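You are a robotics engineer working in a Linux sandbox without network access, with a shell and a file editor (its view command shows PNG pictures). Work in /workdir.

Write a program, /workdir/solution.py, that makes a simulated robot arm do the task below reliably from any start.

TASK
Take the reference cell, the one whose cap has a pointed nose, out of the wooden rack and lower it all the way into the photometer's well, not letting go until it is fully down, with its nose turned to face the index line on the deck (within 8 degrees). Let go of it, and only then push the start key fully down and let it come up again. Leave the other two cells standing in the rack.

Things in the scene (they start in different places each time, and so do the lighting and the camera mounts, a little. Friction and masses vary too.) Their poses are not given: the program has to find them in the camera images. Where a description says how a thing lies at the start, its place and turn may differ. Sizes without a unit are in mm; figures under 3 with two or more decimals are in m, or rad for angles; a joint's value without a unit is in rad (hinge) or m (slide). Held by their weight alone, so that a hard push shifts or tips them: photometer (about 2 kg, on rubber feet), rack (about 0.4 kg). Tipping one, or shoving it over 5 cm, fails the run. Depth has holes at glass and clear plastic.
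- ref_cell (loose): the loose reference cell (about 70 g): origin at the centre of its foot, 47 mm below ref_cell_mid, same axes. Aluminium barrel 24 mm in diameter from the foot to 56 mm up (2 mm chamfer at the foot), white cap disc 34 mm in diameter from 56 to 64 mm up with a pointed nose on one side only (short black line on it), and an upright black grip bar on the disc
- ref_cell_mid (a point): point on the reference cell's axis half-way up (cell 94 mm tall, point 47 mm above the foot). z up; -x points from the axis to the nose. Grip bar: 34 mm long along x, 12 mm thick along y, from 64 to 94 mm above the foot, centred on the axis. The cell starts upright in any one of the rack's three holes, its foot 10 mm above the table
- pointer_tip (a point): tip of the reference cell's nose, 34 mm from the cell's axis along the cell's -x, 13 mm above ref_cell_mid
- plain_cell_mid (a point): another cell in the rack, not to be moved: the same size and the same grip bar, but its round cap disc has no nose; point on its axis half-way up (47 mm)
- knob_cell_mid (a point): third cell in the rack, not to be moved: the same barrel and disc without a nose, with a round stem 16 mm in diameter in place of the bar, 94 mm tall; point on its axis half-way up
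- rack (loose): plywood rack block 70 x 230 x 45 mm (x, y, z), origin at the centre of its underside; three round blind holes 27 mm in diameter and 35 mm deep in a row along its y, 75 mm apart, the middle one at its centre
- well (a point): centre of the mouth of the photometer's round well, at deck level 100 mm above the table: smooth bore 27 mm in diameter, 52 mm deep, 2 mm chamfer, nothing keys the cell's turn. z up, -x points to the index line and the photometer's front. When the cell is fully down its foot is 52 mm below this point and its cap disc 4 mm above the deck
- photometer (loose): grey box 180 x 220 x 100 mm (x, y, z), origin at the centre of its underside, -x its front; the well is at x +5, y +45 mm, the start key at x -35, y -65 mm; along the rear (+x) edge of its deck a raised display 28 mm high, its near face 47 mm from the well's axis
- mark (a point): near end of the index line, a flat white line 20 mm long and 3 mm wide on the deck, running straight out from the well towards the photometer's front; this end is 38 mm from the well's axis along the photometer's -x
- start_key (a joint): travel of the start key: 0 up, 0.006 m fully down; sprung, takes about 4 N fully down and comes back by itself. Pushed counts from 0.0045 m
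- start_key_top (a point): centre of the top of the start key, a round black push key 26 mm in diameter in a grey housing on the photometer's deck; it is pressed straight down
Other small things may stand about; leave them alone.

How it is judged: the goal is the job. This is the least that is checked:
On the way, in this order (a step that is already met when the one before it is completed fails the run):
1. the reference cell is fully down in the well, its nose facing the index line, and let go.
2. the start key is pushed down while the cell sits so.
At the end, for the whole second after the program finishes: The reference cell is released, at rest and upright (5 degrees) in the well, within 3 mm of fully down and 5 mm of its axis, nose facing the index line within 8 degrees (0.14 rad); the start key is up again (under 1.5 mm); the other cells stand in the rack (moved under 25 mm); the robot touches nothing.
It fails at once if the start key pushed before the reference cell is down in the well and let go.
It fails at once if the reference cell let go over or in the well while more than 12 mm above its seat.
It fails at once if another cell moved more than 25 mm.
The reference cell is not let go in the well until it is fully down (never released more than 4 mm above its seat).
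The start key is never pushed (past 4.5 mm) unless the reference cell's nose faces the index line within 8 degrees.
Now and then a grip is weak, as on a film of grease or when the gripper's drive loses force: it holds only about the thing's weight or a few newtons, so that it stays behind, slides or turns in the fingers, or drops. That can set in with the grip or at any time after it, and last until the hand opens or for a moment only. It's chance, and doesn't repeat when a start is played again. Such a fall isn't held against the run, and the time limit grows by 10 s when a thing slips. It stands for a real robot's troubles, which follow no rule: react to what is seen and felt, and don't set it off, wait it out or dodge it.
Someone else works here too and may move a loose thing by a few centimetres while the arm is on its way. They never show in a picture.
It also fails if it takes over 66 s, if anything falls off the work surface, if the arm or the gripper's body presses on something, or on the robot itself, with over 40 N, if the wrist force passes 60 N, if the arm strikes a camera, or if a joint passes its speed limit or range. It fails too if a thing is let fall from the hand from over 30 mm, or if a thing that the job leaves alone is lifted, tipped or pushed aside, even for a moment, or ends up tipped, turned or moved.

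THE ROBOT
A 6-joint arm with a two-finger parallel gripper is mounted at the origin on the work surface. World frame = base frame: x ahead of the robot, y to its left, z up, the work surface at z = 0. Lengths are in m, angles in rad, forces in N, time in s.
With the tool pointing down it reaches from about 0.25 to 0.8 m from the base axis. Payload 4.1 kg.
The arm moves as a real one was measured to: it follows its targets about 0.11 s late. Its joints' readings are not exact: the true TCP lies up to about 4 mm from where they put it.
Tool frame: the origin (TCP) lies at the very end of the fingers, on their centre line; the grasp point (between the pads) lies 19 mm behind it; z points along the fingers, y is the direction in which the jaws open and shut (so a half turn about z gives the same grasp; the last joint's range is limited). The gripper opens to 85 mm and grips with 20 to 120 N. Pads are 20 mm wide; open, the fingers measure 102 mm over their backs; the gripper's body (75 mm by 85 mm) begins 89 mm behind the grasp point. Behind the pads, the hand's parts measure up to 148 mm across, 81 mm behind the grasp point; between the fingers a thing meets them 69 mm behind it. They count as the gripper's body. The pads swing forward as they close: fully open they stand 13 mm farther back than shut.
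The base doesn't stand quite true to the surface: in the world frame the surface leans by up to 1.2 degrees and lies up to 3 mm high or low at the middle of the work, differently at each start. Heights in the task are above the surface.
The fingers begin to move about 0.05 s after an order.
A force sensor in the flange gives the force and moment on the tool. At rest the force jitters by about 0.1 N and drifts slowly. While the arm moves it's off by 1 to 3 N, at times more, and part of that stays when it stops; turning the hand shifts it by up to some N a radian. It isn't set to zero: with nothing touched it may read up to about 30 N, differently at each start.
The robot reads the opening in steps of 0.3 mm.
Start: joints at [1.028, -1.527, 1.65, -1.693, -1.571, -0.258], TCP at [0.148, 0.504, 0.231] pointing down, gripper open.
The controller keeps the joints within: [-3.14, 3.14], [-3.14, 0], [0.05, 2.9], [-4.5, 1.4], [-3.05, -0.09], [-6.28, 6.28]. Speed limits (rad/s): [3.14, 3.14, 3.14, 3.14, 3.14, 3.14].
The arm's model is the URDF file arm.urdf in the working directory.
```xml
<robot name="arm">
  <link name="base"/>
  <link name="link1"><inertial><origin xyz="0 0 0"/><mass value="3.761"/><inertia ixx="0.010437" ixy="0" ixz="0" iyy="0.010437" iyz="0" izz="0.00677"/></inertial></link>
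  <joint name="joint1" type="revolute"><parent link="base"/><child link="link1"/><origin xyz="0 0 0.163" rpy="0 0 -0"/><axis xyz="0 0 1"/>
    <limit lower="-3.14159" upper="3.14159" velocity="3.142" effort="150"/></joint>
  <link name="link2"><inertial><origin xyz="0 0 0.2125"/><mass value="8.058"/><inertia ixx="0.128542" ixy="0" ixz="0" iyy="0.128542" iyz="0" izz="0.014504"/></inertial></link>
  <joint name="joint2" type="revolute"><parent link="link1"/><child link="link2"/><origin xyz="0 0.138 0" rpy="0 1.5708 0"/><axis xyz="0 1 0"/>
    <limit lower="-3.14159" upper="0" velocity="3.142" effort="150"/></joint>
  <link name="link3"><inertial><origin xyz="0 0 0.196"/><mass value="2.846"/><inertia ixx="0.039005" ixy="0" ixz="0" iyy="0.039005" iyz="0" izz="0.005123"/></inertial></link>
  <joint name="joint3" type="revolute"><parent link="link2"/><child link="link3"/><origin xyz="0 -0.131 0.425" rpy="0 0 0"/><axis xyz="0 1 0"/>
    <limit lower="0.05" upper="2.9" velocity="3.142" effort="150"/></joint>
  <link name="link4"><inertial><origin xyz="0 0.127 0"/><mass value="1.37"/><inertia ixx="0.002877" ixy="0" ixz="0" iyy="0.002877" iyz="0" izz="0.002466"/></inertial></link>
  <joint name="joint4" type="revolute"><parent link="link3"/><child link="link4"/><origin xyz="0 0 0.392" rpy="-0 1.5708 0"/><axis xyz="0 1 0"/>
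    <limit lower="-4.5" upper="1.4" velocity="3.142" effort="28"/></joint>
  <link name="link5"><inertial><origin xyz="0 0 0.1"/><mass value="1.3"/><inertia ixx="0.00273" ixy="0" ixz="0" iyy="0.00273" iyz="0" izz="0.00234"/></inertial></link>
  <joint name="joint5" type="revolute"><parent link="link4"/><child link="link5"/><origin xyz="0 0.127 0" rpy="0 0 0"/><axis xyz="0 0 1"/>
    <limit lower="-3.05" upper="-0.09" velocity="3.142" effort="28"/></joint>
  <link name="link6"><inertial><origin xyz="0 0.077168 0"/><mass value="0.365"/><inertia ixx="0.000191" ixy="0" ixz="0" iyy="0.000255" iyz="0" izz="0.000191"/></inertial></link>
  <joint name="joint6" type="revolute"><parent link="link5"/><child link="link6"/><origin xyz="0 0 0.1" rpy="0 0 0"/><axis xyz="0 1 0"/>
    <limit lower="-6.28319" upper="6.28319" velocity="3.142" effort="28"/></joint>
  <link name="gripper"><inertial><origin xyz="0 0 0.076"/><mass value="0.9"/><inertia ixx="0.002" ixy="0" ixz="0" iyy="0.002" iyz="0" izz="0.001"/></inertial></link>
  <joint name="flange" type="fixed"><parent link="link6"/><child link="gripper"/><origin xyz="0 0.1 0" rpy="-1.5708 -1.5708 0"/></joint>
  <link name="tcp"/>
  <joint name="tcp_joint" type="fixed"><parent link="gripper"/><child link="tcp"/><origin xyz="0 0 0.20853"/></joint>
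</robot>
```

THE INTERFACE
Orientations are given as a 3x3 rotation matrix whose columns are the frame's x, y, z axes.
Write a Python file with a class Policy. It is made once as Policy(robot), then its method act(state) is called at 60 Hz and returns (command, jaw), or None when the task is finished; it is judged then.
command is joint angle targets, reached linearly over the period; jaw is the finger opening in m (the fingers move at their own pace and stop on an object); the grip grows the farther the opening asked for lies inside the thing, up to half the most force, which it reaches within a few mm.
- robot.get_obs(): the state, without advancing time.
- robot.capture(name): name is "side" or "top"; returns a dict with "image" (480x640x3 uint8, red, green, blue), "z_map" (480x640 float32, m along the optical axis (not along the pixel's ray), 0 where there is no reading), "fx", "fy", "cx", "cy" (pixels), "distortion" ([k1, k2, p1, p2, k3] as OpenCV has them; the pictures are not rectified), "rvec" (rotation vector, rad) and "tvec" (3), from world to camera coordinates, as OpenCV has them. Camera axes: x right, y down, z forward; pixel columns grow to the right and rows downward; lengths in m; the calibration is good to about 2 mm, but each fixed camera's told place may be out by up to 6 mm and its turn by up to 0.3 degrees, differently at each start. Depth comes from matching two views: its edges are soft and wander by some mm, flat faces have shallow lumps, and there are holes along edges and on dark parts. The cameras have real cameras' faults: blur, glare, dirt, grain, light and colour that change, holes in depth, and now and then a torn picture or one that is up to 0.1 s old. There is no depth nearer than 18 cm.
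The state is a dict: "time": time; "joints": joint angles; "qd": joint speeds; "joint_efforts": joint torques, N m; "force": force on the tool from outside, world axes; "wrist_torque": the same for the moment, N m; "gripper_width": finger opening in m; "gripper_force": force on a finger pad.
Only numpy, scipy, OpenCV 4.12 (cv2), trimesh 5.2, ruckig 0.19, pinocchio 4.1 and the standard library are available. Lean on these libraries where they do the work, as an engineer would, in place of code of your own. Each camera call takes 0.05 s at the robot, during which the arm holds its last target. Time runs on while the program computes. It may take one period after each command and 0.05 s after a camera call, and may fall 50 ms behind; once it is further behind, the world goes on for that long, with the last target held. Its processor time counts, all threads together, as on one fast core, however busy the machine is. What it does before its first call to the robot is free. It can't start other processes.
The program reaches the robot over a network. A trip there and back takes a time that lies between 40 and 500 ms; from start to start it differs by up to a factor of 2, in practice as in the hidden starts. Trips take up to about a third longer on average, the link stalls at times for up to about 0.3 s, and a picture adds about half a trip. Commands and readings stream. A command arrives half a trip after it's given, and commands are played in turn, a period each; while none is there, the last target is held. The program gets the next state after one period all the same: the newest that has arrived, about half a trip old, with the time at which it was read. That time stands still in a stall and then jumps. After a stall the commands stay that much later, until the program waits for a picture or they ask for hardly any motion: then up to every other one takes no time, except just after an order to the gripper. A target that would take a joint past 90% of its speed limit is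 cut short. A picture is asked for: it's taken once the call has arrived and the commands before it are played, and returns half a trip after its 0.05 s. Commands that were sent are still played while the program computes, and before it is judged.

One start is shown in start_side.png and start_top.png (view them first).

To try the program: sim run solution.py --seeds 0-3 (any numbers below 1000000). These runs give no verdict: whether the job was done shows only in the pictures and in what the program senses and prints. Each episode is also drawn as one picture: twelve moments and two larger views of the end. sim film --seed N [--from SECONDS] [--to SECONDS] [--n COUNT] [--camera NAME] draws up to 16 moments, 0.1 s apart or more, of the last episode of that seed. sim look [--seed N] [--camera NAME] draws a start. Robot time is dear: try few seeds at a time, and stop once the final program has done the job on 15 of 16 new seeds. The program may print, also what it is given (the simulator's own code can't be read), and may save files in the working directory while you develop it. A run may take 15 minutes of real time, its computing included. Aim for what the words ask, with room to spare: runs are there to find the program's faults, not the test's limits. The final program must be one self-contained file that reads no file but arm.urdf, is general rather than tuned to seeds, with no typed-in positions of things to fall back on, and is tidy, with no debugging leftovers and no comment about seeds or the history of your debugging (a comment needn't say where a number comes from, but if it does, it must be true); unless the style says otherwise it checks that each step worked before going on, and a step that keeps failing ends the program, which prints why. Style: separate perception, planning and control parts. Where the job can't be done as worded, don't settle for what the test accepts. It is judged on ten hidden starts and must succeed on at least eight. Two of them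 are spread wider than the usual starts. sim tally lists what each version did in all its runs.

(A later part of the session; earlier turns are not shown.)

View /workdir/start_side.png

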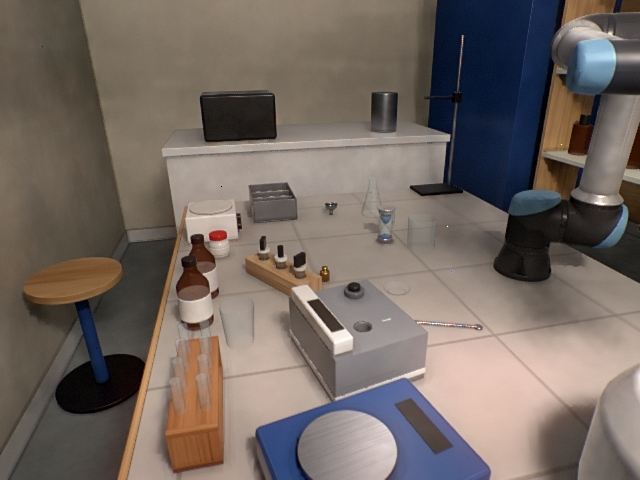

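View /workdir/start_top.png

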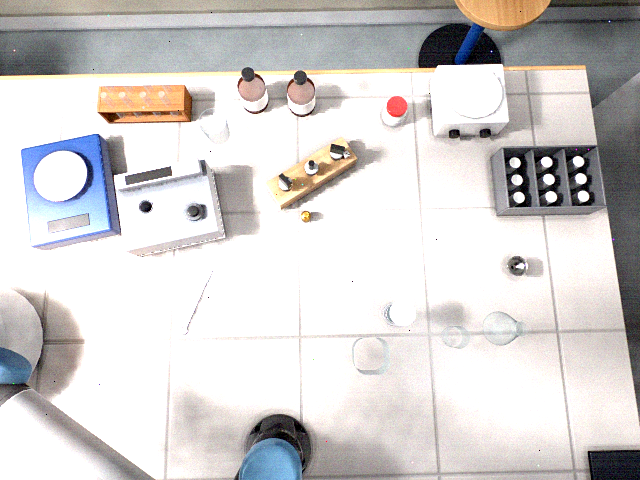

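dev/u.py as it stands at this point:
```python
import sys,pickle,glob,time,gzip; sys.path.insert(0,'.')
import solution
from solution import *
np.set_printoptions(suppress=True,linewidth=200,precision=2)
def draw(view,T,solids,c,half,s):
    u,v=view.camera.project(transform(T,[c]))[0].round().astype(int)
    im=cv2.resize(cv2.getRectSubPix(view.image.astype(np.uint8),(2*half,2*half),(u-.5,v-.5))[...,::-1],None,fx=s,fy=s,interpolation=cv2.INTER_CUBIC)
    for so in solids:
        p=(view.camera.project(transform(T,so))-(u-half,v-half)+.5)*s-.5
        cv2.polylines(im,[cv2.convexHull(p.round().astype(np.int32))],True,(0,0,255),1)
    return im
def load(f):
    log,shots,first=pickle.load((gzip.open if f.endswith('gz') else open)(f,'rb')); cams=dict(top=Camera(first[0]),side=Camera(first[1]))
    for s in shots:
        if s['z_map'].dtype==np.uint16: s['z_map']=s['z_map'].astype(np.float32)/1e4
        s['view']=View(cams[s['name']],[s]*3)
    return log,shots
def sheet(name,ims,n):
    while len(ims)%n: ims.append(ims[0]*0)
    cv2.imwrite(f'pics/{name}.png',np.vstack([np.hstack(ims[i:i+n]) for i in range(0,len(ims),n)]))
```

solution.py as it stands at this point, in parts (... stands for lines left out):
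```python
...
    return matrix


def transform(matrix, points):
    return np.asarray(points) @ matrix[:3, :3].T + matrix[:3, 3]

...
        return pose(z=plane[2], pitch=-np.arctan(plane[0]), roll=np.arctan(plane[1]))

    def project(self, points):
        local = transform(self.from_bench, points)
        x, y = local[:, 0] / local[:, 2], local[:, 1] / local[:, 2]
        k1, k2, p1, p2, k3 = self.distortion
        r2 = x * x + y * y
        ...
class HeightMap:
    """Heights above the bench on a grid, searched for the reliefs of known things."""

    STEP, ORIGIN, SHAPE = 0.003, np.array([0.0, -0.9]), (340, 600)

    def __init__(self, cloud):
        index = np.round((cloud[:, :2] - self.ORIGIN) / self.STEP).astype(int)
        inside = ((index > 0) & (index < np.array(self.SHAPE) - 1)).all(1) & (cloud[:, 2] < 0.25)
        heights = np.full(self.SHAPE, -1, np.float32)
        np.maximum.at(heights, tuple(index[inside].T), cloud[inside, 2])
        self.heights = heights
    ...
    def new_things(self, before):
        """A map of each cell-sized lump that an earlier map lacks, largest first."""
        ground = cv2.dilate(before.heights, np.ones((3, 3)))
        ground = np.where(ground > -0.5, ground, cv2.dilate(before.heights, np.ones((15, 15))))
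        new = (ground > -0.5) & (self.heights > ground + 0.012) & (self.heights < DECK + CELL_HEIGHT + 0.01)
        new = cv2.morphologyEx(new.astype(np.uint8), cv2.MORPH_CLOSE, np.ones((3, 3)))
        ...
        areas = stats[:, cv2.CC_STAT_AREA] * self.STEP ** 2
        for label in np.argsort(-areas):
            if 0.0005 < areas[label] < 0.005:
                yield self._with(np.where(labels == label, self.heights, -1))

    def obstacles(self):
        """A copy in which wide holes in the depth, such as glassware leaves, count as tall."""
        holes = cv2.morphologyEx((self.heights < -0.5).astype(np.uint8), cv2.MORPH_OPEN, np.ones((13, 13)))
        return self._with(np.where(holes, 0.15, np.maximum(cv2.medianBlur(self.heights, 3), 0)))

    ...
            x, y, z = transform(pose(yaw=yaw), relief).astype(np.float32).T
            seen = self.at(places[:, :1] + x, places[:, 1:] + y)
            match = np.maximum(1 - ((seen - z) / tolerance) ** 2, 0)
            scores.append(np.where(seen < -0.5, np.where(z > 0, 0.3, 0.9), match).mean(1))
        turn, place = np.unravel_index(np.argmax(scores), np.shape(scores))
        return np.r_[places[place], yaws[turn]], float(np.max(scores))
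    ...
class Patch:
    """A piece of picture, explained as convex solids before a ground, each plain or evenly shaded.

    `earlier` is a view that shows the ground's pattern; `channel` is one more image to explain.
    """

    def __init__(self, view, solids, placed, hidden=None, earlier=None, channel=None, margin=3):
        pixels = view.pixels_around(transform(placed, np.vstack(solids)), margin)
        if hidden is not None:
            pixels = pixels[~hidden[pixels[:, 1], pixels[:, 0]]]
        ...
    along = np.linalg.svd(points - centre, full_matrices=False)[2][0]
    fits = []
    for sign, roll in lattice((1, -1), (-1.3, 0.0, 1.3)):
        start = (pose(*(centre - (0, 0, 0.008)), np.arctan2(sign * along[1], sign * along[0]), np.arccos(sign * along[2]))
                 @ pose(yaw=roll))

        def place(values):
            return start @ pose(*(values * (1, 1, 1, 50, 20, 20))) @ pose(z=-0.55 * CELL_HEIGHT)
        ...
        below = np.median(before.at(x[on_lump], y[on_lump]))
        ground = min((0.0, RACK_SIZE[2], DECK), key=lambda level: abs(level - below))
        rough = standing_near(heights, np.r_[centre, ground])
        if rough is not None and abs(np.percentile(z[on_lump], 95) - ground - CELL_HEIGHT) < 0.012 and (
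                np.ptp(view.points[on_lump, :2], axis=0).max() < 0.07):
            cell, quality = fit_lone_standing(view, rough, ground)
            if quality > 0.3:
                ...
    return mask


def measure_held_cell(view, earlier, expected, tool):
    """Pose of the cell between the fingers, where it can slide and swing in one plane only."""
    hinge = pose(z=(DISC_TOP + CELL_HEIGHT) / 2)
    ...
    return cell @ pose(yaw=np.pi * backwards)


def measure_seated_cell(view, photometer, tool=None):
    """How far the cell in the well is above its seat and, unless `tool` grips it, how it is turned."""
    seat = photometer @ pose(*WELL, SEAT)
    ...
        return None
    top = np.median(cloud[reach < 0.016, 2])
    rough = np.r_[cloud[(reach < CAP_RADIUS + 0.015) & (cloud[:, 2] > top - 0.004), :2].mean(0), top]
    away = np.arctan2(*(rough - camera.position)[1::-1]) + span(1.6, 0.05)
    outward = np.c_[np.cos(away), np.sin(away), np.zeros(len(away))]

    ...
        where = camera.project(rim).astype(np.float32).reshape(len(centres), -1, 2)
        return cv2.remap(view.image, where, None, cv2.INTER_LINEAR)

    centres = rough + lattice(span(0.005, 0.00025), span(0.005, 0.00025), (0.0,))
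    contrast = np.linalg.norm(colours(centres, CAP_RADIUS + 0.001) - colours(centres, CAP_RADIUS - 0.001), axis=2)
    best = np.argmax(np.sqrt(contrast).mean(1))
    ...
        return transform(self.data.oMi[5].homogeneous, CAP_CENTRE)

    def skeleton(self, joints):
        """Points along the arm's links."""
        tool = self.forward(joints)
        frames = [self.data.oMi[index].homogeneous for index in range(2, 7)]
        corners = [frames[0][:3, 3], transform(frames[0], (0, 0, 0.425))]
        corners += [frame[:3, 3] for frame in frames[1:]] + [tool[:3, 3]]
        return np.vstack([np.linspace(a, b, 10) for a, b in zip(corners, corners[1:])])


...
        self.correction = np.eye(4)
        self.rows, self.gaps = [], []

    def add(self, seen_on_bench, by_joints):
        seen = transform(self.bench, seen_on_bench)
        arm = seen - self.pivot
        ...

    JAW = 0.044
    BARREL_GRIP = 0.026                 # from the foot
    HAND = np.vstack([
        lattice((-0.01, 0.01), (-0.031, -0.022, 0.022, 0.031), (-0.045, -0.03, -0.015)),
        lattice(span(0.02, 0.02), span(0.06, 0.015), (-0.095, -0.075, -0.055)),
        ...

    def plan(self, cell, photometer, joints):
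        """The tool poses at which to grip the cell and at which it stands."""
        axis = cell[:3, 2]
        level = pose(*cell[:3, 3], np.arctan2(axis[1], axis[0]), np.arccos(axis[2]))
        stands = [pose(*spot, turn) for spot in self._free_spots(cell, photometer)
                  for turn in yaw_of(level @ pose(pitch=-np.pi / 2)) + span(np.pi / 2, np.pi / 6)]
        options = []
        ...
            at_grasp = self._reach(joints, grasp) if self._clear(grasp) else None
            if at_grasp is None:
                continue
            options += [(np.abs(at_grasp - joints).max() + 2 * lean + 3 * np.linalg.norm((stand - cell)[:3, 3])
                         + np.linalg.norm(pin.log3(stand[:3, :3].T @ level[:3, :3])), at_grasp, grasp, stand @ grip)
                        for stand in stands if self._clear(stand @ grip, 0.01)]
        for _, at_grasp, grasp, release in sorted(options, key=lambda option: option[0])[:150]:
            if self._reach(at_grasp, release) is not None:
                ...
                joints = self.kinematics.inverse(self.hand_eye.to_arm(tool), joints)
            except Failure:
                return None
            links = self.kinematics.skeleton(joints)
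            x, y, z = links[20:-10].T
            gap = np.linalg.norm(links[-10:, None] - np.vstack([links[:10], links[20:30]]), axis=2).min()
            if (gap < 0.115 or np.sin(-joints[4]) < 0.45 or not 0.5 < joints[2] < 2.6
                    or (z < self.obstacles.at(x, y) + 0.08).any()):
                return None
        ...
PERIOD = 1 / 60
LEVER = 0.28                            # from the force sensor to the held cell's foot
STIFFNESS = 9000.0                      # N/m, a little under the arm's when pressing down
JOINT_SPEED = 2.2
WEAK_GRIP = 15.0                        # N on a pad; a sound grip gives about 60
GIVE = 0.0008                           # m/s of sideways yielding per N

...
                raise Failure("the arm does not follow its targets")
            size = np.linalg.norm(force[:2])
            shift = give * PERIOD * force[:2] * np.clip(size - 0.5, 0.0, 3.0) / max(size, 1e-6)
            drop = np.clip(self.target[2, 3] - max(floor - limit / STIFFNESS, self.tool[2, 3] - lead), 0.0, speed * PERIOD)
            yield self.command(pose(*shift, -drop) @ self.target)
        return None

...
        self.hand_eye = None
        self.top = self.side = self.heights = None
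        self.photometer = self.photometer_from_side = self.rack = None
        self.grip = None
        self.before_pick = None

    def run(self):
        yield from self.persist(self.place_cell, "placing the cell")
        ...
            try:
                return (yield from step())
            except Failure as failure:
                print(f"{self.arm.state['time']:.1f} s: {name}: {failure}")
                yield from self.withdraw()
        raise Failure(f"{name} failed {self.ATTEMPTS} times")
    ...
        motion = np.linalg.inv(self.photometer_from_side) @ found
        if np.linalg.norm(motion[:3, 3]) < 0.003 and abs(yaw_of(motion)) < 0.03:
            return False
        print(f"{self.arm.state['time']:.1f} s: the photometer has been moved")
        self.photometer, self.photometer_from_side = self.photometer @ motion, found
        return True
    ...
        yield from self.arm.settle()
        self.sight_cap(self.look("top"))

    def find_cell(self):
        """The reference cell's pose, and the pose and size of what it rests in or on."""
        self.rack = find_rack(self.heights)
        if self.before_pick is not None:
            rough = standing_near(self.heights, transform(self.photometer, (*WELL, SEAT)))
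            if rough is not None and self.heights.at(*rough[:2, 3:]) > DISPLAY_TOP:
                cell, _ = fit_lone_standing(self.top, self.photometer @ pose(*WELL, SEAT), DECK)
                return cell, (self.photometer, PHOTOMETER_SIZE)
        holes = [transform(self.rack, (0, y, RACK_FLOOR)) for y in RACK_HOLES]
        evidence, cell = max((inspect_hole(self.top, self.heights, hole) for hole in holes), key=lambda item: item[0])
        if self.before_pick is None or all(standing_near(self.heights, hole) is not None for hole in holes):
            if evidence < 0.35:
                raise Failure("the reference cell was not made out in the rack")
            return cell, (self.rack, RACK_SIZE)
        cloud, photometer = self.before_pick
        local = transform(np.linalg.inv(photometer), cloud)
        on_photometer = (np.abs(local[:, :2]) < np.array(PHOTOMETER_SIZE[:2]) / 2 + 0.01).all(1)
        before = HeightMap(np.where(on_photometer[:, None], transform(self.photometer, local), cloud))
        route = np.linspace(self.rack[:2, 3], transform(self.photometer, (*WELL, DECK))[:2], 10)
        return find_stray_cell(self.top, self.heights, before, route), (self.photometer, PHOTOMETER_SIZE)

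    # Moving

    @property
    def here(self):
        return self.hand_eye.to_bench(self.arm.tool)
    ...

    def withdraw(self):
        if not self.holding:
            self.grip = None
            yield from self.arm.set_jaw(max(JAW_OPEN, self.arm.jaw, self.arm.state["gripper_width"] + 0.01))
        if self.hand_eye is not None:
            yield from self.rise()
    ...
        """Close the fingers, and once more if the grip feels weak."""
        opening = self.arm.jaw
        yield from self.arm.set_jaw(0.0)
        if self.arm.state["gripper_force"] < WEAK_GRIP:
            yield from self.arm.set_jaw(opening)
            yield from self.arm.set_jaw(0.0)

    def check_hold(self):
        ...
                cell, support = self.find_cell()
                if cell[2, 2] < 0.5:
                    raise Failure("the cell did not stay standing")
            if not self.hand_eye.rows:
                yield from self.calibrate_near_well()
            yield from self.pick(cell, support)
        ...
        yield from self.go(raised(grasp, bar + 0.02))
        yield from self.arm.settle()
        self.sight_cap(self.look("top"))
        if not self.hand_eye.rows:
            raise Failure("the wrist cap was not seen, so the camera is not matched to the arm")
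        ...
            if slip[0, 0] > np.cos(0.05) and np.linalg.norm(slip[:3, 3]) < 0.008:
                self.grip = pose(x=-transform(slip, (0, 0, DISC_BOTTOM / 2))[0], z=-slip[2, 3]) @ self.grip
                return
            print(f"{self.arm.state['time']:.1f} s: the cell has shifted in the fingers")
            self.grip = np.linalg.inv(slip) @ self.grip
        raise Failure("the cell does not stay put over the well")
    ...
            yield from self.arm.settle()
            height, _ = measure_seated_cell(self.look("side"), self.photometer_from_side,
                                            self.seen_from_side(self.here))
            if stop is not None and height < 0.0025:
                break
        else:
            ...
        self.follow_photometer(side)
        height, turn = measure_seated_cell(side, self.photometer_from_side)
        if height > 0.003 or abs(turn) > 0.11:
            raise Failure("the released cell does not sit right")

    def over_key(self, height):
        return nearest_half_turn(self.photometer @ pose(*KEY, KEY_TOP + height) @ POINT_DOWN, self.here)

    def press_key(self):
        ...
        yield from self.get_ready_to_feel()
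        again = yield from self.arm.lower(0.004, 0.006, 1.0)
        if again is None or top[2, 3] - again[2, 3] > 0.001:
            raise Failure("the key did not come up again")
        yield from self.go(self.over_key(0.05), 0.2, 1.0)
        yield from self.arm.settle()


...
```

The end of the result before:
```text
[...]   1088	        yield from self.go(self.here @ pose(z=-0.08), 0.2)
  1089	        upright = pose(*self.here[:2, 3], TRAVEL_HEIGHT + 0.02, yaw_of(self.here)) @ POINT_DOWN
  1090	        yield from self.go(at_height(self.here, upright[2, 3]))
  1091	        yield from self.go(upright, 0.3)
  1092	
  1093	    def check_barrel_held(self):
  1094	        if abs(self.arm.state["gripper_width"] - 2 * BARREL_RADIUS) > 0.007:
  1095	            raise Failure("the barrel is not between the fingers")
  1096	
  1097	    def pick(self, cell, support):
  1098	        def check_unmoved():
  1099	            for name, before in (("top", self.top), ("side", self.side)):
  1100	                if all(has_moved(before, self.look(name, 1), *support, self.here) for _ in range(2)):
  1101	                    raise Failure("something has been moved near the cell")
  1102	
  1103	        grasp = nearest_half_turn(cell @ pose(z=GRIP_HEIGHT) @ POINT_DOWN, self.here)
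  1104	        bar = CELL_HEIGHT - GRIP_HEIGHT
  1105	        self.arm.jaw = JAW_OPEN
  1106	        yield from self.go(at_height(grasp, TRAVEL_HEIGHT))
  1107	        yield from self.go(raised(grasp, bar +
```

```bash
cd /workdir; python - <<'E'
exec(open('dev/ed.py').read())
s='''"""Put the reference cell into the photometer's well, nose to the index line, and push the start key.

Perception  finds things roughly in the depth and finely by fitting their shapes to the colours.
Planning    matches the top camera to the arm and works out paths, grasps and where to feel next.
Control     streams straight moves and force-guarded descents to the arm.
The task    strings the steps together, checks each one and starts over when one fails.
"""
'''+s
between("        local = transform(self.from_bench, points)\n        x, y","    def sees",'''        local = transform(self.from_bench, points)[:, None]
        return cv2.projectPoints(local, np.zeros(3), np.zeros(3), self.matrix, self.distortion)[0][:, 0]

''')
rep("    STEP, ORIGIN, SHAPE = 0.003, np.array([0.0, -0.9]), (340, 600)\n","    STEP, ORIGIN, SHAPE = 0.003, np.array([0.0, -0.9]), (340, 600)\n    UNSEEN = -1.0\n")
rep("np.full(self.SHAPE, -1, np.float32)","np.full(self.SHAPE, self.UNSEEN, np.float32)")
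between("        ground = np.where(ground > -0.5","        areas =",'''        ground = np.where(ground > self.UNSEEN, ground, cv2.dilate(before.heights, np.ones((15, 15))))
        new = (ground > self.UNSEEN) & (self.heights > ground + 0.012) & (self.heights < DECK + CELL_HEIGHT + 0.01)
        new = cv2.morphologyEx(new.astype(np.uint8), cv2.MORPH_CLOSE, np.ones((3, 3)))
        new = cv2.morphologyEx(new, cv2.MORPH_OPEN, np.ones((3, 3)))
        _, labels, stats, _ = cv2.connectedComponentsWithStats(new)
''')
rep("self.heights, -1))","self.heights, self.UNSEEN))")
rep("(self.heights < -0.5)","(self.heights == self.UNSEEN)")
rep("            scores.append(np.where(seen < -0.5, np.where(z > 0, 0.3, 0.9), match).mean(1))","            if_unseen = np.where(z > 0, 0.3, 0.9)       # the ground beside a thing is often hidden by it\n            scores.append(np.where(seen == self.UNSEEN, if_unseen, match).mean(1))")
rep("channel=None, margin=3):\n        pixels = view.pixels_around(transform(placed, np.vstack(solids)), margin)","channel=None):\n        pixels = view.pixels_around(transform(placed, np.vstack(solids)), 3)")
rep("    `earlier` is a view that shows the ground's pattern; `channel` is one more image to explain.","    `hidden` masks pixels to leave out, `earlier` is a view that shows the ground's pattern,\n    and `channel` is one more image to explain along with the colours.")
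rep('''        start = (pose(*(centre - (0, 0, 0.008)), np.arctan2(sign * along[1], sign * along[0]), np.arccos(sign * along[2]))
                 @ pose(yaw=roll))
''','''        start = pointing(centre - (0, 0, 0.008), sign * along) @ pose(yaw=roll)
''')
rep("def transform(",'''def pointing(origin, axis):
    """The pose whose z is along a unit vector and whose y is level."""
    return pose(*origin, np.arctan2(axis[1], axis[0]), np.arccos(axis[2]))


def transform(''')
rep('''        axis = cell[:3, 2]
        level = pose(*cell[:3, 3], np.arctan2(axis[1], axis[0]), np.arccos(axis[2]))
''','''        level = pointing(cell[:3, 3], cell[:3, 2])
''')
rep('''            options += [(np.abs(at_grasp - joints).max() + 2 * lean + 3 * np.linalg.norm((stand - cell)[:3, 3])
                         + np.linalg.norm(pin.log3(stand[:3, :3].T @ level[:3, :3])), at_grasp, grasp, stand @ grip)
''','''            effort = np.abs(at_grasp - joints).max() + 2 * lean
            options += [(effort + 4 * path_length(level, stand) + 3 * np.linalg.norm((stand - level)[:3, 3]),
                         at_grasp, grasp, stand @ grip)
''')
rep("    HAND = np.vstack([","    HAND = np.vstack([                  # points on the fingers, knuckles and body, in the tool frame")
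rep('''        if rough is not None and abs(np.percentile(z[on_lump], 95) - ground - CELL_HEIGHT) < 0.012 and (
                np.ptp(view.points[on_lump, :2], axis=0).max() < 0.07):''','''        tall = abs(np.percentile(z[on_lump], 95) - ground - CELL_HEIGHT) < 0.012
        compact = np.ptp(view.points[on_lump, :2], axis=0).max() < 0.07
        if rough is not None and tall and compact:''')
between("def measure_held_cell","def measure_seated_cell",'''def match_barrel(camera, silhouette, cells):
    """For each pose of the cell, how well its barrel and the gap around it agree with a silhouette."""
    across = np.cross((0, 0, 1), transform(np.linalg.inv(cells[len(cells) // 2]), camera.position))
    side, height = lattice((-0.018, -0.008, 0.0, 0.008, 0.018), np.arange(-0.018, 0.045, 0.005)).T
    probes = side[:, None] * across / np.linalg.norm(across) + height[:, None] * (0, 0, 1)
    inside = (np.abs(side) < BARREL_RADIUS) & (height > -0.005)
    where = camera.project(np.vstack([transform(cell, probes) for cell in cells]))
    seen = cv2.remap(silhouette, where.astype(np.float32).reshape(len(cells), -1, 2), None, cv2.INTER_LINEAR)
    return seen[:, inside].mean(1) - seen[:, ~inside].mean(1)


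def measure_held_cell(view, earlier, expected, tool):
    """Pose of the cell between the fingers, where it can slide and swing in one plane only."""
    hinge = (DISC_TOP + CELL_HEIGHT) / 2
    at_hinge, to_foot = expected @ pose(z=hinge), pose(z=-hinge)

    def place(values):
        return at_hinge @ pose(x=values[0], z=values[1], pitch=values[2]) @ to_foot

    local = transform(np.linalg.inv(expected), view.points)
    in_plane = (np.abs(local[..., 1]) < 0.028) & (view.points[..., 2] > DISPLAY_TOP + 0.005)
    silhouette = np.where(np.isnan(view.depth), 0.2, in_plane).astype(np.float32)
    candidates = lattice(span(0.016, 0.004), np.arange(-0.027, 0.007, 0.003), span(0.72, 0.08))
    match = match_barrel(view.camera, silhouette, [place(values) for values in candidates])
    if match.max() < 0.5:
        raise Failure("the cell was not seen between the fingers")
    start = candidates[np.argmax(match)]
    patch = Patch(view, [BARREL, NOSE, DISC, BAR], place(start), behind_fingers(view, tool), earlier, 2 * silhouette)
    values, _ = fit_patches([patch], place, (0.001, 0.001, 0.02),
                            start + lattice(span(0.003, 0.003), span(0.003, 0.003), span(0.06, 0.06)))
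    cell = place(values)
    x, y, z = transform(np.linalg.inv(cell), view.points[in_plane]).T
    at_tip = (np.abs(z - (DISC_BOTTOM + DISC_TOP) / 2) < 0.008) & (np.abs(y) < 0.012) & (
        np.abs(np.abs(x) - NOSE_TIP) < 0.009)
    backwards = np.sum(at_tip & (x > 0)) > 6 + 3 * np.sum(at_tip & (x < 0))
    return cell @ pose(yaw=np.pi * backwards)


''')
rep("span(1.6, 0.05)","span(1.6, 0.07)")
rep("span(0.005, 0.00025), span(0.005, 0.00025)","span(0.005, 0.0004), span(0.005, 0.0004)")
rep("    def add(self, seen_on_bench","    @property\n    def matched(self):\n        return bool(self.rows)\n\n    def add(self, seen_on_bench")
rep("self.hand_eye.rows","self.hand_eye.matched")
rep('''        """Points along the arm's links."""''','''        """Ten points along each of: upper arm, elbow, forearm, the two wrist links, the hand."""''')
rep('''        return np.vstack([np.linspace(a, b, 10) for a, b in zip(corners, corners[1:])])''','''        return [np.linspace(a, b, 10) for a, b in zip(corners, corners[1:])]''')
rep("upper arm, elbow, forearm, the two wrist links, the hand.","upper arm, elbow, forearm, the two wrist links, the hand.")
rep('''            links = self.kinematics.skeleton(joints)
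            x, y, z = links[20:-10].T
            gap = np.linalg.norm(links[-10:, None] - np.vstack([links[:10], links[20:30]]), axis=2).min()
''','''            upper_arm, _, forearm, *wrist, hand = self.kinematics.skeleton(joints)
            x, y, z = np.vstack([forearm, *wrist]).T
            gap = np.linalg.norm(hand[:, None] - np.vstack([upper_arm, forearm]), axis=2).min()
''')
rep('''            drop = np.clip(self.target[2, 3] - max(floor - limit / STIFFNESS, self.tool[2, 3] - lead), 0.0, speed * PERIOD)
''','''            lowest = max(floor - limit / STIFFNESS, self.tool[2, 3] - lead)
            drop = np.clip(self.target[2, 3] - lowest, 0.0, speed * PERIOD)
''')
rep("JOINT_SPEED = 2.2\n","JOINT_SPEED = 2.2                       # rad/s\n")
rep('''        self.grip = None
        self.before_pick = None
''','''        self.grip = None                # the tool's pose in the frame of the held cell
        self.before_pick = None         # the top camera's points and the photometer's pose then
''')
between("    def find_cell(self)","    # Moving",'''    def find_cell(self):
        """The reference cell's pose, and the pose and size of the thing to watch while reaching for it."""
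        self.rack = find_rack(self.heights)
        holes = [transform(self.rack, (0, y, RACK_FLOOR)) for y in RACK_HOLES]
        if self.before_pick is None or all(standing_near(self.heights, hole) is not None for hole in holes):
            (runner_up, _), (evidence, cell) = sorted(
                (inspect_hole(self.top, self.heights, hole) for hole in holes), key=lambda item: item[0])[1:]
            if evidence < max(0.3, runner_up + 0.1):
                raise Failure("the reference cell was not made out in the rack")
            return cell, (self.rack, RACK_SIZE)
        return self.find_cell_out_of_rack(), (self.photometer, PHOTOMETER_SIZE)

    def find_cell_out_of_rack(self):
        seat = self.photometer @ pose(*WELL, SEAT)
        on_bar = self.heights.at(*transform(seat, ring(0.004, (0.0,)))[:, :2].T)
        if abs(on_bar.max() - SEAT - CELL_HEIGHT) < 0.007:
            return fit_lone_standing(self.top, seat, DECK)[0]
        cloud, photometer = self.before_pick
        local = transform(np.linalg.inv(photometer), cloud)
        on_photometer = (np.abs(local[:, :2]) < np.array(PHOTOMETER_SIZE[:2]) / 2 + 0.01).all(1)
        before = HeightMap(np.where(on_photometer[:, None], transform(self.photometer, local), cloud))
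        return find_stray_cell(self.top, self.heights, before, np.linspace(self.rack[:2, 3], seat[:2, 3], 10))

''')
rep("if abs(on_bar.max() - SEAT - CELL_HEIGHT) < 0.007:","if abs(on_bar.max() - SEAT - CELL_HEIGHT) < 0.007 or (on_bar == HeightMap.UNSEEN).all():")
rep("height < 0.0025:","height < 0.003:")
rep('''            raise Failure("the released cell does not sit right")
''','''            raise Failure("the released cell does not sit right")
        self.report(f"the cell is let go, seen {1000 * height:.1f} mm above its seat"
                    f" and {np.degrees(turn):.1f} degrees off the line")
''')
rep('''            raise Failure("the key did not come up again")
''','''            raise Failure("the key did not come up again")
        self.report(f"the key went down {1000 * (top[2, 3] - bottom[2, 3]):.1f} mm and is up again")
''')
rep('''print(f"{self.arm.state['time']:.1f} s: {name}: {failure}")''','''self.report(f"{name}: {failure}")''')
rep('''print(f"{self.arm.state['time']:.1f} s: the photometer has been moved")''','''self.report("the photometer has been moved")''')
rep('''print(f"{self.arm.state['time']:.1f} s: the cell has shifted in the fingers")''','''self.report("the cell has shifted in the fingers")''')
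rep("    # Looking\n",'''    def report(self, news):
        print(f"{self.arm.state['time']:.1f} s: {news}")

    # Looking
''')
rep('''< WEAK_GRIP:
''','''< WEAK_GRIP:
            self.report("the grip feels weak")
''')
save()
E
awk 'length>120' solution.py; sed -n '/def pick/,$p' solution.py
cat > dev/t16.py <<'E'
from u import *
for f in sorted(glob.glob('data/r_21[79]*.pkl')+glob.glob('data/r_2189*.pkl')):
    log,shots=load(f)
    for s in shots:
        if s['by']=='survey' and s['name']=='side': e=s['view']
        if s['by']=='line_up':
            tool=s['PS']@np.linalg.inv(s['P'])@s['here']; ex=tool@np.linalg.inv(s['grip']); t=time.process_time()
            try: d=np.linalg.inv(ex)@measure_held_cell(s['view'],e,ex,tool); print(f[-10:],d[:3,3]*1e3,np.degrees(np.arcsin(d[0,2])).round(1),d[0,0].round(),round(time.process_time()-t,2))
            except Failure as x: print(f[-10:],x)
E
python dev/t16.py
cat > dev/slip.py <<'E'

_pick=Job.pick
def pick(s,cell,support):
    k=int(s.photometer[0,3]*1e3)%3
    D=[pose(z=.079)@pose(x=.003,z=.014,pitch=.0),pose(z=.079)@pose(x=-.003,z=.006,pitch=.22),pose(z=.079)@pose(x=.004,z=.004,pitch=-.12)][k]@pose(z=-.079)
    print('perturb',k)
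    global CELL_HEIGHT
    yield from _pick(s,cell@D,support)
    Job.pick=_pick
Job.pick=pick
E
cat dev/test.py dev/slip.py > dev/testslip.py; sim run dev/testslip.py --seeds 12-15
```

```text
    def pick(self, cell, support):
        def check_unmoved():
            for name, before in (("top", self.top), ("side", self.side)):
                if all(has_moved(before, self.look(name, 1), *support, self.here) for _ in range(2)):
                    raise Failure("something has been moved near the cell")

        grasp = nearest_half_turn(cell @ pose(z=GRIP_HEIGHT) @ POINT_DOWN, self.here)
        bar = CELL_HEIGHT - GRIP_HEIGHT
        self.arm.jaw = JAW_OPEN
        yield from self.go(at_height(grasp, TRAVEL_HEIGHT))
        yield from self.go(raised(grasp, bar + 0.02))
        yield from self.arm.settle()
        self.sight_cap(self.look("top"))
        if not self.hand_eye.matched:
            raise Failure("the wrist cap was not seen, so the camera is not matched to the arm")
        check_unmoved()
        yield from self.go(raised(grasp, bar + 0.004), 0.1, 0.8)
        yield from self.get_ready_to_feel()
        if (yield from self.arm.lower(bar + 0.004, 0.014, 4.0)) is not None:
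            raise Failure("the fingers met something on the way down")
        check_unmoved()
        yield from self.take_hold()
        if not BAR_THICKNESS / 2 < self.arm.state["gripper_width"] < BAR_THICKNESS + 0.002:
            raise Failure("the fingers did not close on the grip bar")
        self.grip = np.linalg.inv(cell) @ grasp
        self.before_pick = self.before_pick or (self.top.cloud(), self.photometer)
        yield from self.rise()
        self.check_hold()

    def over_well(self, height, offset=(0.0, 0.0)):
        """The tool pose that holds the cell true to the well with its foot above the deck."""
        return self.photometer @ pose(*np.add(WELL, offset), DECK + height) @ self.grip

    def foot_offset(self, tool):
        """Where a pose of the arm puts the cell's foot, from the centre of the well's mouth."""
        cell = self.hand_eye.to_bench(tool) @ np.linalg.inv(self.grip)
        return transform(np.linalg.inv(self.photometer), cell[:3, 3]) - (*WELL, DECK)

    def line_up(self):
        """Hold the cell over the well and see from the side how it sits in the fingers."""
        for _ in range(4):
            yield from self.go(self.over_well(TRAVEL_HEIGHT - GRIP_HEIGHT - DECK), 0.4, 1.0)
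            yield from self.arm.settle()
            self.check_hold()
            side = self.look("side")
            if self.follow_photometer(side):
                continue
            tool = self.seen_from_side(self.here)
            expected = tool @ np.linalg.inv(self.grip)
            slip = np.linalg.inv(expected) @ measure_held_cell(side, self.side, expected, tool)
            if slip[0, 0] > np.cos(0.05) and np.linalg.norm(slip[:3, 3]) < 0.008:
                self.grip = pose(x=-transform(slip, (0, 0, DISC_BOTTOM / 2))[0], z=-slip[2, 3]) @ self.grip
                return
            self.report("the cell has shifted in the fingers")
            self.grip = np.linalg.inv(slip) @ self.grip
        raise Failure("the cell does not stay put over the well")

    def enter_well(self):
        """Feel the way into the well's mouth, touch by touch."""
        yield from self.line_up()
        search = MouthSearch()
        height = 0.005
        for touch in range(9):
            yield from self.go(self.over_well(height, search.best_guess()), 0.12, 0.6)
            yield from self.get_ready_to_feel()
            stop = yield from self.arm.lower(height + 0.012, 0.01, 6.0, GIVE)
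            self.check_hold()
            if stop is None:
                return
            offset = self.foot_offset(stop)
            search.stopped_at(offset)
            height = max(offset[2] + 0.0025, 0.001)
            yield from self.go(self.over_well(height, offset[:2]), 0.05, 0.6)
            if touch % 4 == 0 and (self.follow_photometer(self.look("side")) or touch):
                yield from self.rise()
                yield from self.line_up()
                search, height = MouthSearch(), 0.005
        raise Failure("the cell does not go into the well")

    def seat_and_release(self):
        to_go = self.foot_offset(self.arm.target)[2] + WELL_DEPTH
        yield from self.arm.lower(to_go - 0.005, 0.014, 8.0, GIVE)
        for limit in (6.0, 12.0):
            stop = yield from self.arm.lower(0.04, 0.006, limit, GIVE)
            self.check_hold()
            yield from self.arm.settle()
            height, _ = measure_seated_cell(self.look("side"), self.photometer_from_side,
                                            self.seen_from_side(self.here))
            if stop is not None and height < 0.003:
                break
        else:
            raise Failure("the cell sticks above its seat")
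        yield from self.arm.set_jaw(JAW_OPEN)
        self.grip = None
        yield from self.go(at_height(self.here, KEY_TOP + 0.04), 0.2, 1.0)
        self.arm.jaw = 0.0
        yield from self.go(self.over_key(0.04))
        yield from self.arm.settle()
        side = self.look("side")
        self.follow_photometer(side)
        height, turn = measure_seated_cell(side, self.photometer_from_side)
        if height > 0.003 or abs(turn) > 0.11:
            raise Failure("the released cell does not sit right")
        self.report(f"the cell is let go, seen {1000 * height:.1f} mm above its seat"
                    f" and {np.degrees(turn):.1f} degrees off the line")

    def over_key(self, height):
        return nearest_half_turn(self.photometer @ pose(*KEY, KEY_TOP + height) @ POINT_DOWN, self.here)

    def press_key(self):
        self.arm.jaw = 0.0
        yield from self.go(self.over_key(0.04))
        yield from self.arm.set_jaw(0.0)
        if self.follow_photometer(self.look("side", 1)):
            yield from self.go(self.over_key(0.04))
        yield from self.go(self.over_key(0.004), 0.15, 0.8)
        yield from self.get_ready_to_feel()
        top = yield from self.arm.lower(0.009, 0.006, 1.0)
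        bottom = yield from self.arm.lower(KEY_TRAVEL + 0.008, 0.007, 8.0)
        if top is None or bottom is None or top[2, 3] - bottom[2, 3] < KEY_TRAVEL - 0.0012:
            raise Failure("the key did not go down by its travel")
        yield from self.arm.wait(0.2)
        yield from self.arm.move(raised(top, 0.002), 0.05, 0.5)
        yield from self.get_ready_to_feel()
        again = yield from self.arm.lower(0.004, 0.006, 1.0)
        if again is None or top[2, 3] - again[2, 3] > 0.001:
            raise Failure("the key did not come up again")
        self.report(f"the key went down {1000 * (top[2, 3] - bottom[2, 3]):.1f} mm and is up again")
        yield from self.go(self.over_key(0.05), 0.2, 1.0)
        yield from self.arm.settle()


class Policy:
    def __init__(self, robot):
        self.robot = robot
        self.kinematics = Kinematics()
        self.arm = self.steps = None

    def act(self, state):
        if self.arm is None:
            self.arm = Arm(self.kinematics, state)
            self.steps = Job(self.robot, self.kinematics, self.arm).run()
        self.arm.sense(state)
        try:
            return next(self.steps, None)
        except Failure as failure:
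            print(f"Giving up: {failure}")
            return None
687977.pkl [ 4.9   0.   -1.55] -0.5 1.0 8.51
687977.pkl [ 0.62  0.   -1.55] -0.1 1.0 0.66
939216.pkl [ 2.61  0.   -2.85] 0.3 1.0 0.63
950613.pkl [ 1.31  0.   -3.38] 1.2 1.0 0.57
952118.pkl [ 0.   0.  -1.8] 0.2 1.0 0.56
960460.pkl [ 0.64  0.   -2.83] -0.1 1.0 0.6
966632.pkl the cell was not seen between the fingers
966632.pkl [-3.31  0.   -2.44] 1.1 -1.0 0.61
966632.pkl [-3.5  -0.   -0.16] 1.4 1.0 0.6
984205.pkl the cell was not seen between the fingers
984205.pkl [ 4.72  0.   -2.98] -0.8 -1.0 0.74
984205.pkl [6.15 0.   0.78] -1.3 1.0 0.59
986787.pkl [-0.13 -0.   -2.16] -1.5 1.0 3.06
001884.pkl the cell was not seen between the fingers
001884.pkl [-0.21  0.   -2.02] 0.0 1.0 0.73
001884.pkl [ 0.31  0.   -6.05] -0.3 1.0 0.62
seed 12: ran (35.37 s, 3.5 s of it while the program computed)
  peaks (forces smoothed over 0.04 s; joint_speed as a share of its limit): {'wrist_N': 22.23, 'joint_speed': 0.36}
  printed:
    0.0   inspect_hole 0.71
    0.0   inspect_hole 0.14
    0.0   inspect_hole 0.0
    4.5   find_wrist_cap [4.1 1.  1.8]
    perturb 0
    7.4   find_wrist_cap [-3.3  1.  -2. ]
    15.2   measure_held_cell (array([  1.4,   0. , -13.4]), np.float64(-0.5), 'F', 61)
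    15.2 s: the cell has shifted in the fingers
    16.9   measure_held_cell (array([-0.8,  0. , -0.5]), np.float64(0.3), 'F', 61)
    24.4   stop [  0.6  -0.8 -53.1] [-1.4 -0.6  7.6]
    24.6   measure_seated_cell [-0.7  0. ]
    27.0   measure_seated_cell [-0.5 -1.1]
    27.0 s: the cell is let go, seen -0.5 mm above its seat and -1.1 degrees off the line
    30.2   stop 0.1221 [-0.5 -0.1  1.1]
    31.6   stop 0.1161 [-7.3 -0.1 15.9]
    33.1   stop 0.1224 [-0.4  0.   1.6]
    33.1 s: the key went down 6.0 mm and is up again
    34.0 /workdir/data/r_219869397.pkl
seed 13: ran (38.86 s, 3.12 s of it while the program computed)
  peaks (forces smoothed over 0.04 s; joint_speed as a share of its limit): {'wrist_N': 17.64, 'joint_speed': 0.41}; upsets: ['photometer was moved 32 mm at 3.5 s']
  printed:
    0.0   inspect_hole 0.0
    0.0   inspect_hole 0.72
    0.0   inspect_hole -0.06
    4.0   find_wrist_cap [6.  3.3 5.1]
    perturb 2
    7.1   find_wrist_cap [1.9 2.  0.2]
    12.0   grip force 20.0 10.9
    15.6 s: the photometer has been moved
    17.0   measure_held_cell (array([-11.2,   0. ,  -3.4]), np.float64(7.4), 'F', 23)
    17.0 s: the cell has shifted in the fingers
    18.9   measure_held_cell (array([-0.6, -0. , -0.5]), np.float64(0.0), 'F', 23)
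    29.0   stop [  1.   -0.1 -58.1] [ 0.2 -0.2  7.5]
    29.2   measure_seated_cell [-0.2  0. ]
    29.2   grip force 21.0 10.9
    31.7   measure_seated_cell [ 0.1 -3.2]
    31.7 s: the cell is let go, seen 0.1 mm above its seat and -3.2 degrees off the line
    34.1   stop 0.1238 [-0.5 -0.1  1.1]
    35.2   stop 0.1177 [-5.6 -0.5 10.7]
    36.7   stop 0.1238 [-0.6 -0.1  1.5]
    36.7 s: the key went down 6.1 mm and is up again
    37.5 /workdir/data/r_219889756.pkl
seed 14: ran (34.75 s, 3.04 s of it while the program computed)
  peaks (forces smoothed over 0.04 s; joint_speed as a share of its limit): {'wrist_N': 14.46, 'joint_speed': 0.47}
  printed:
    0.0   inspect_hole 0.77
    0.0   inspect_hole 0.0
    0.0   inspect_hole -0.06
    4.8   find_wrist_cap [1.3 7.4 1.2]
    perturb 0
    7.5   find_wrist_cap [ 0.5 -1.   1.5]
    15.6   measure_held_cell (array([ -4.4,   0. , -15.2]), np.float64(0.5), 'F', 61)
    15.6 s: the cell has shifted in the fingers
    17.2   measure_held_cell (array([ 0.3, -0. ,  0. ]), np.float64(-0.4), 'F', 61)
    24.8   stop [  0.2   0.4 -51.9] [-0.5  0.1  6.6]
    25.0   measure_seated_cell [0.3 0. ]
    27.4   measure_seated_cell [ 0.2 -3.1]
    27.4 s: the cell is let go, seen 0.2 mm above its seat and -3.1 degrees off the line
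    29.8   stop 0.125 [-0.6 -0.   1.1]
    31.1   stop 0.1189 [-4.2 -0.1  9.2]
    32.5   stop 0.125 [-0.5 -0.   1.3]
    32.5 s: the key went down 6.1 mm and is up again
    33.4 /workdir/data/r_219868628.pkl
seed 15: ran (35.12 s, 3.3 s of it while the program computed)
  peaks (forces smoothed over 0.04 s; joint_speed as a share of its limit): {'wrist_N': 17.5, 'joint_speed': 0.62}
  printed:
    0.0   inspect_hole 0.69
    0.0   inspect_hole 0.0
    0.0   inspect_hole 0.01
    4.6   find_wrist_cap [5.7 3.1 1.3]
    perturb 1
    7.5   find_wrist_cap [-4.  -3.9 -2.3]
    16.2   measure_held_cell (array([17.5,  0. , -3.1]), np.float64(-12.6), 'F', 61)
    16.2 s: the cell has shifted in the fingers
    17.8   measure_held_cell (array([ 0.6,  0. , -0.2]), np.float64(0.2), 'F', 61)
    25.1   stop [  0.3  -0.9 -52.3] [-3.   0.1  7.6]
    25.3   measure_seated_cell [0.7 0. ]
    27.8   measure_seated_cell [1.3 3.7]
    27.8 s: the cell is let go, seen 1.3 mm above its seat and 3.7 degrees off the line
    30.4   stop 0.1235 [-0.4 -0.   1.4]
    31.5   stop 0.1173 [-5.   0.7 11. ]
    33.0   stop 0.1234 [-0.4  0.   1.5]
    33.0 s: the key went down 6.2 mm and is up again
    33.8 /workdir/data/r_219869455.pkl
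seed 12 drawn, picture: /workdir/pics/film_40_12.png
seed 13 drawn, picture: /workdir/pics/film_40_13.png
seed 14 drawn, picture: /workdir/pics/film_40_14.png
seed 15 drawn, picture: /workdir/pics/film_40_15.png
4 run
```

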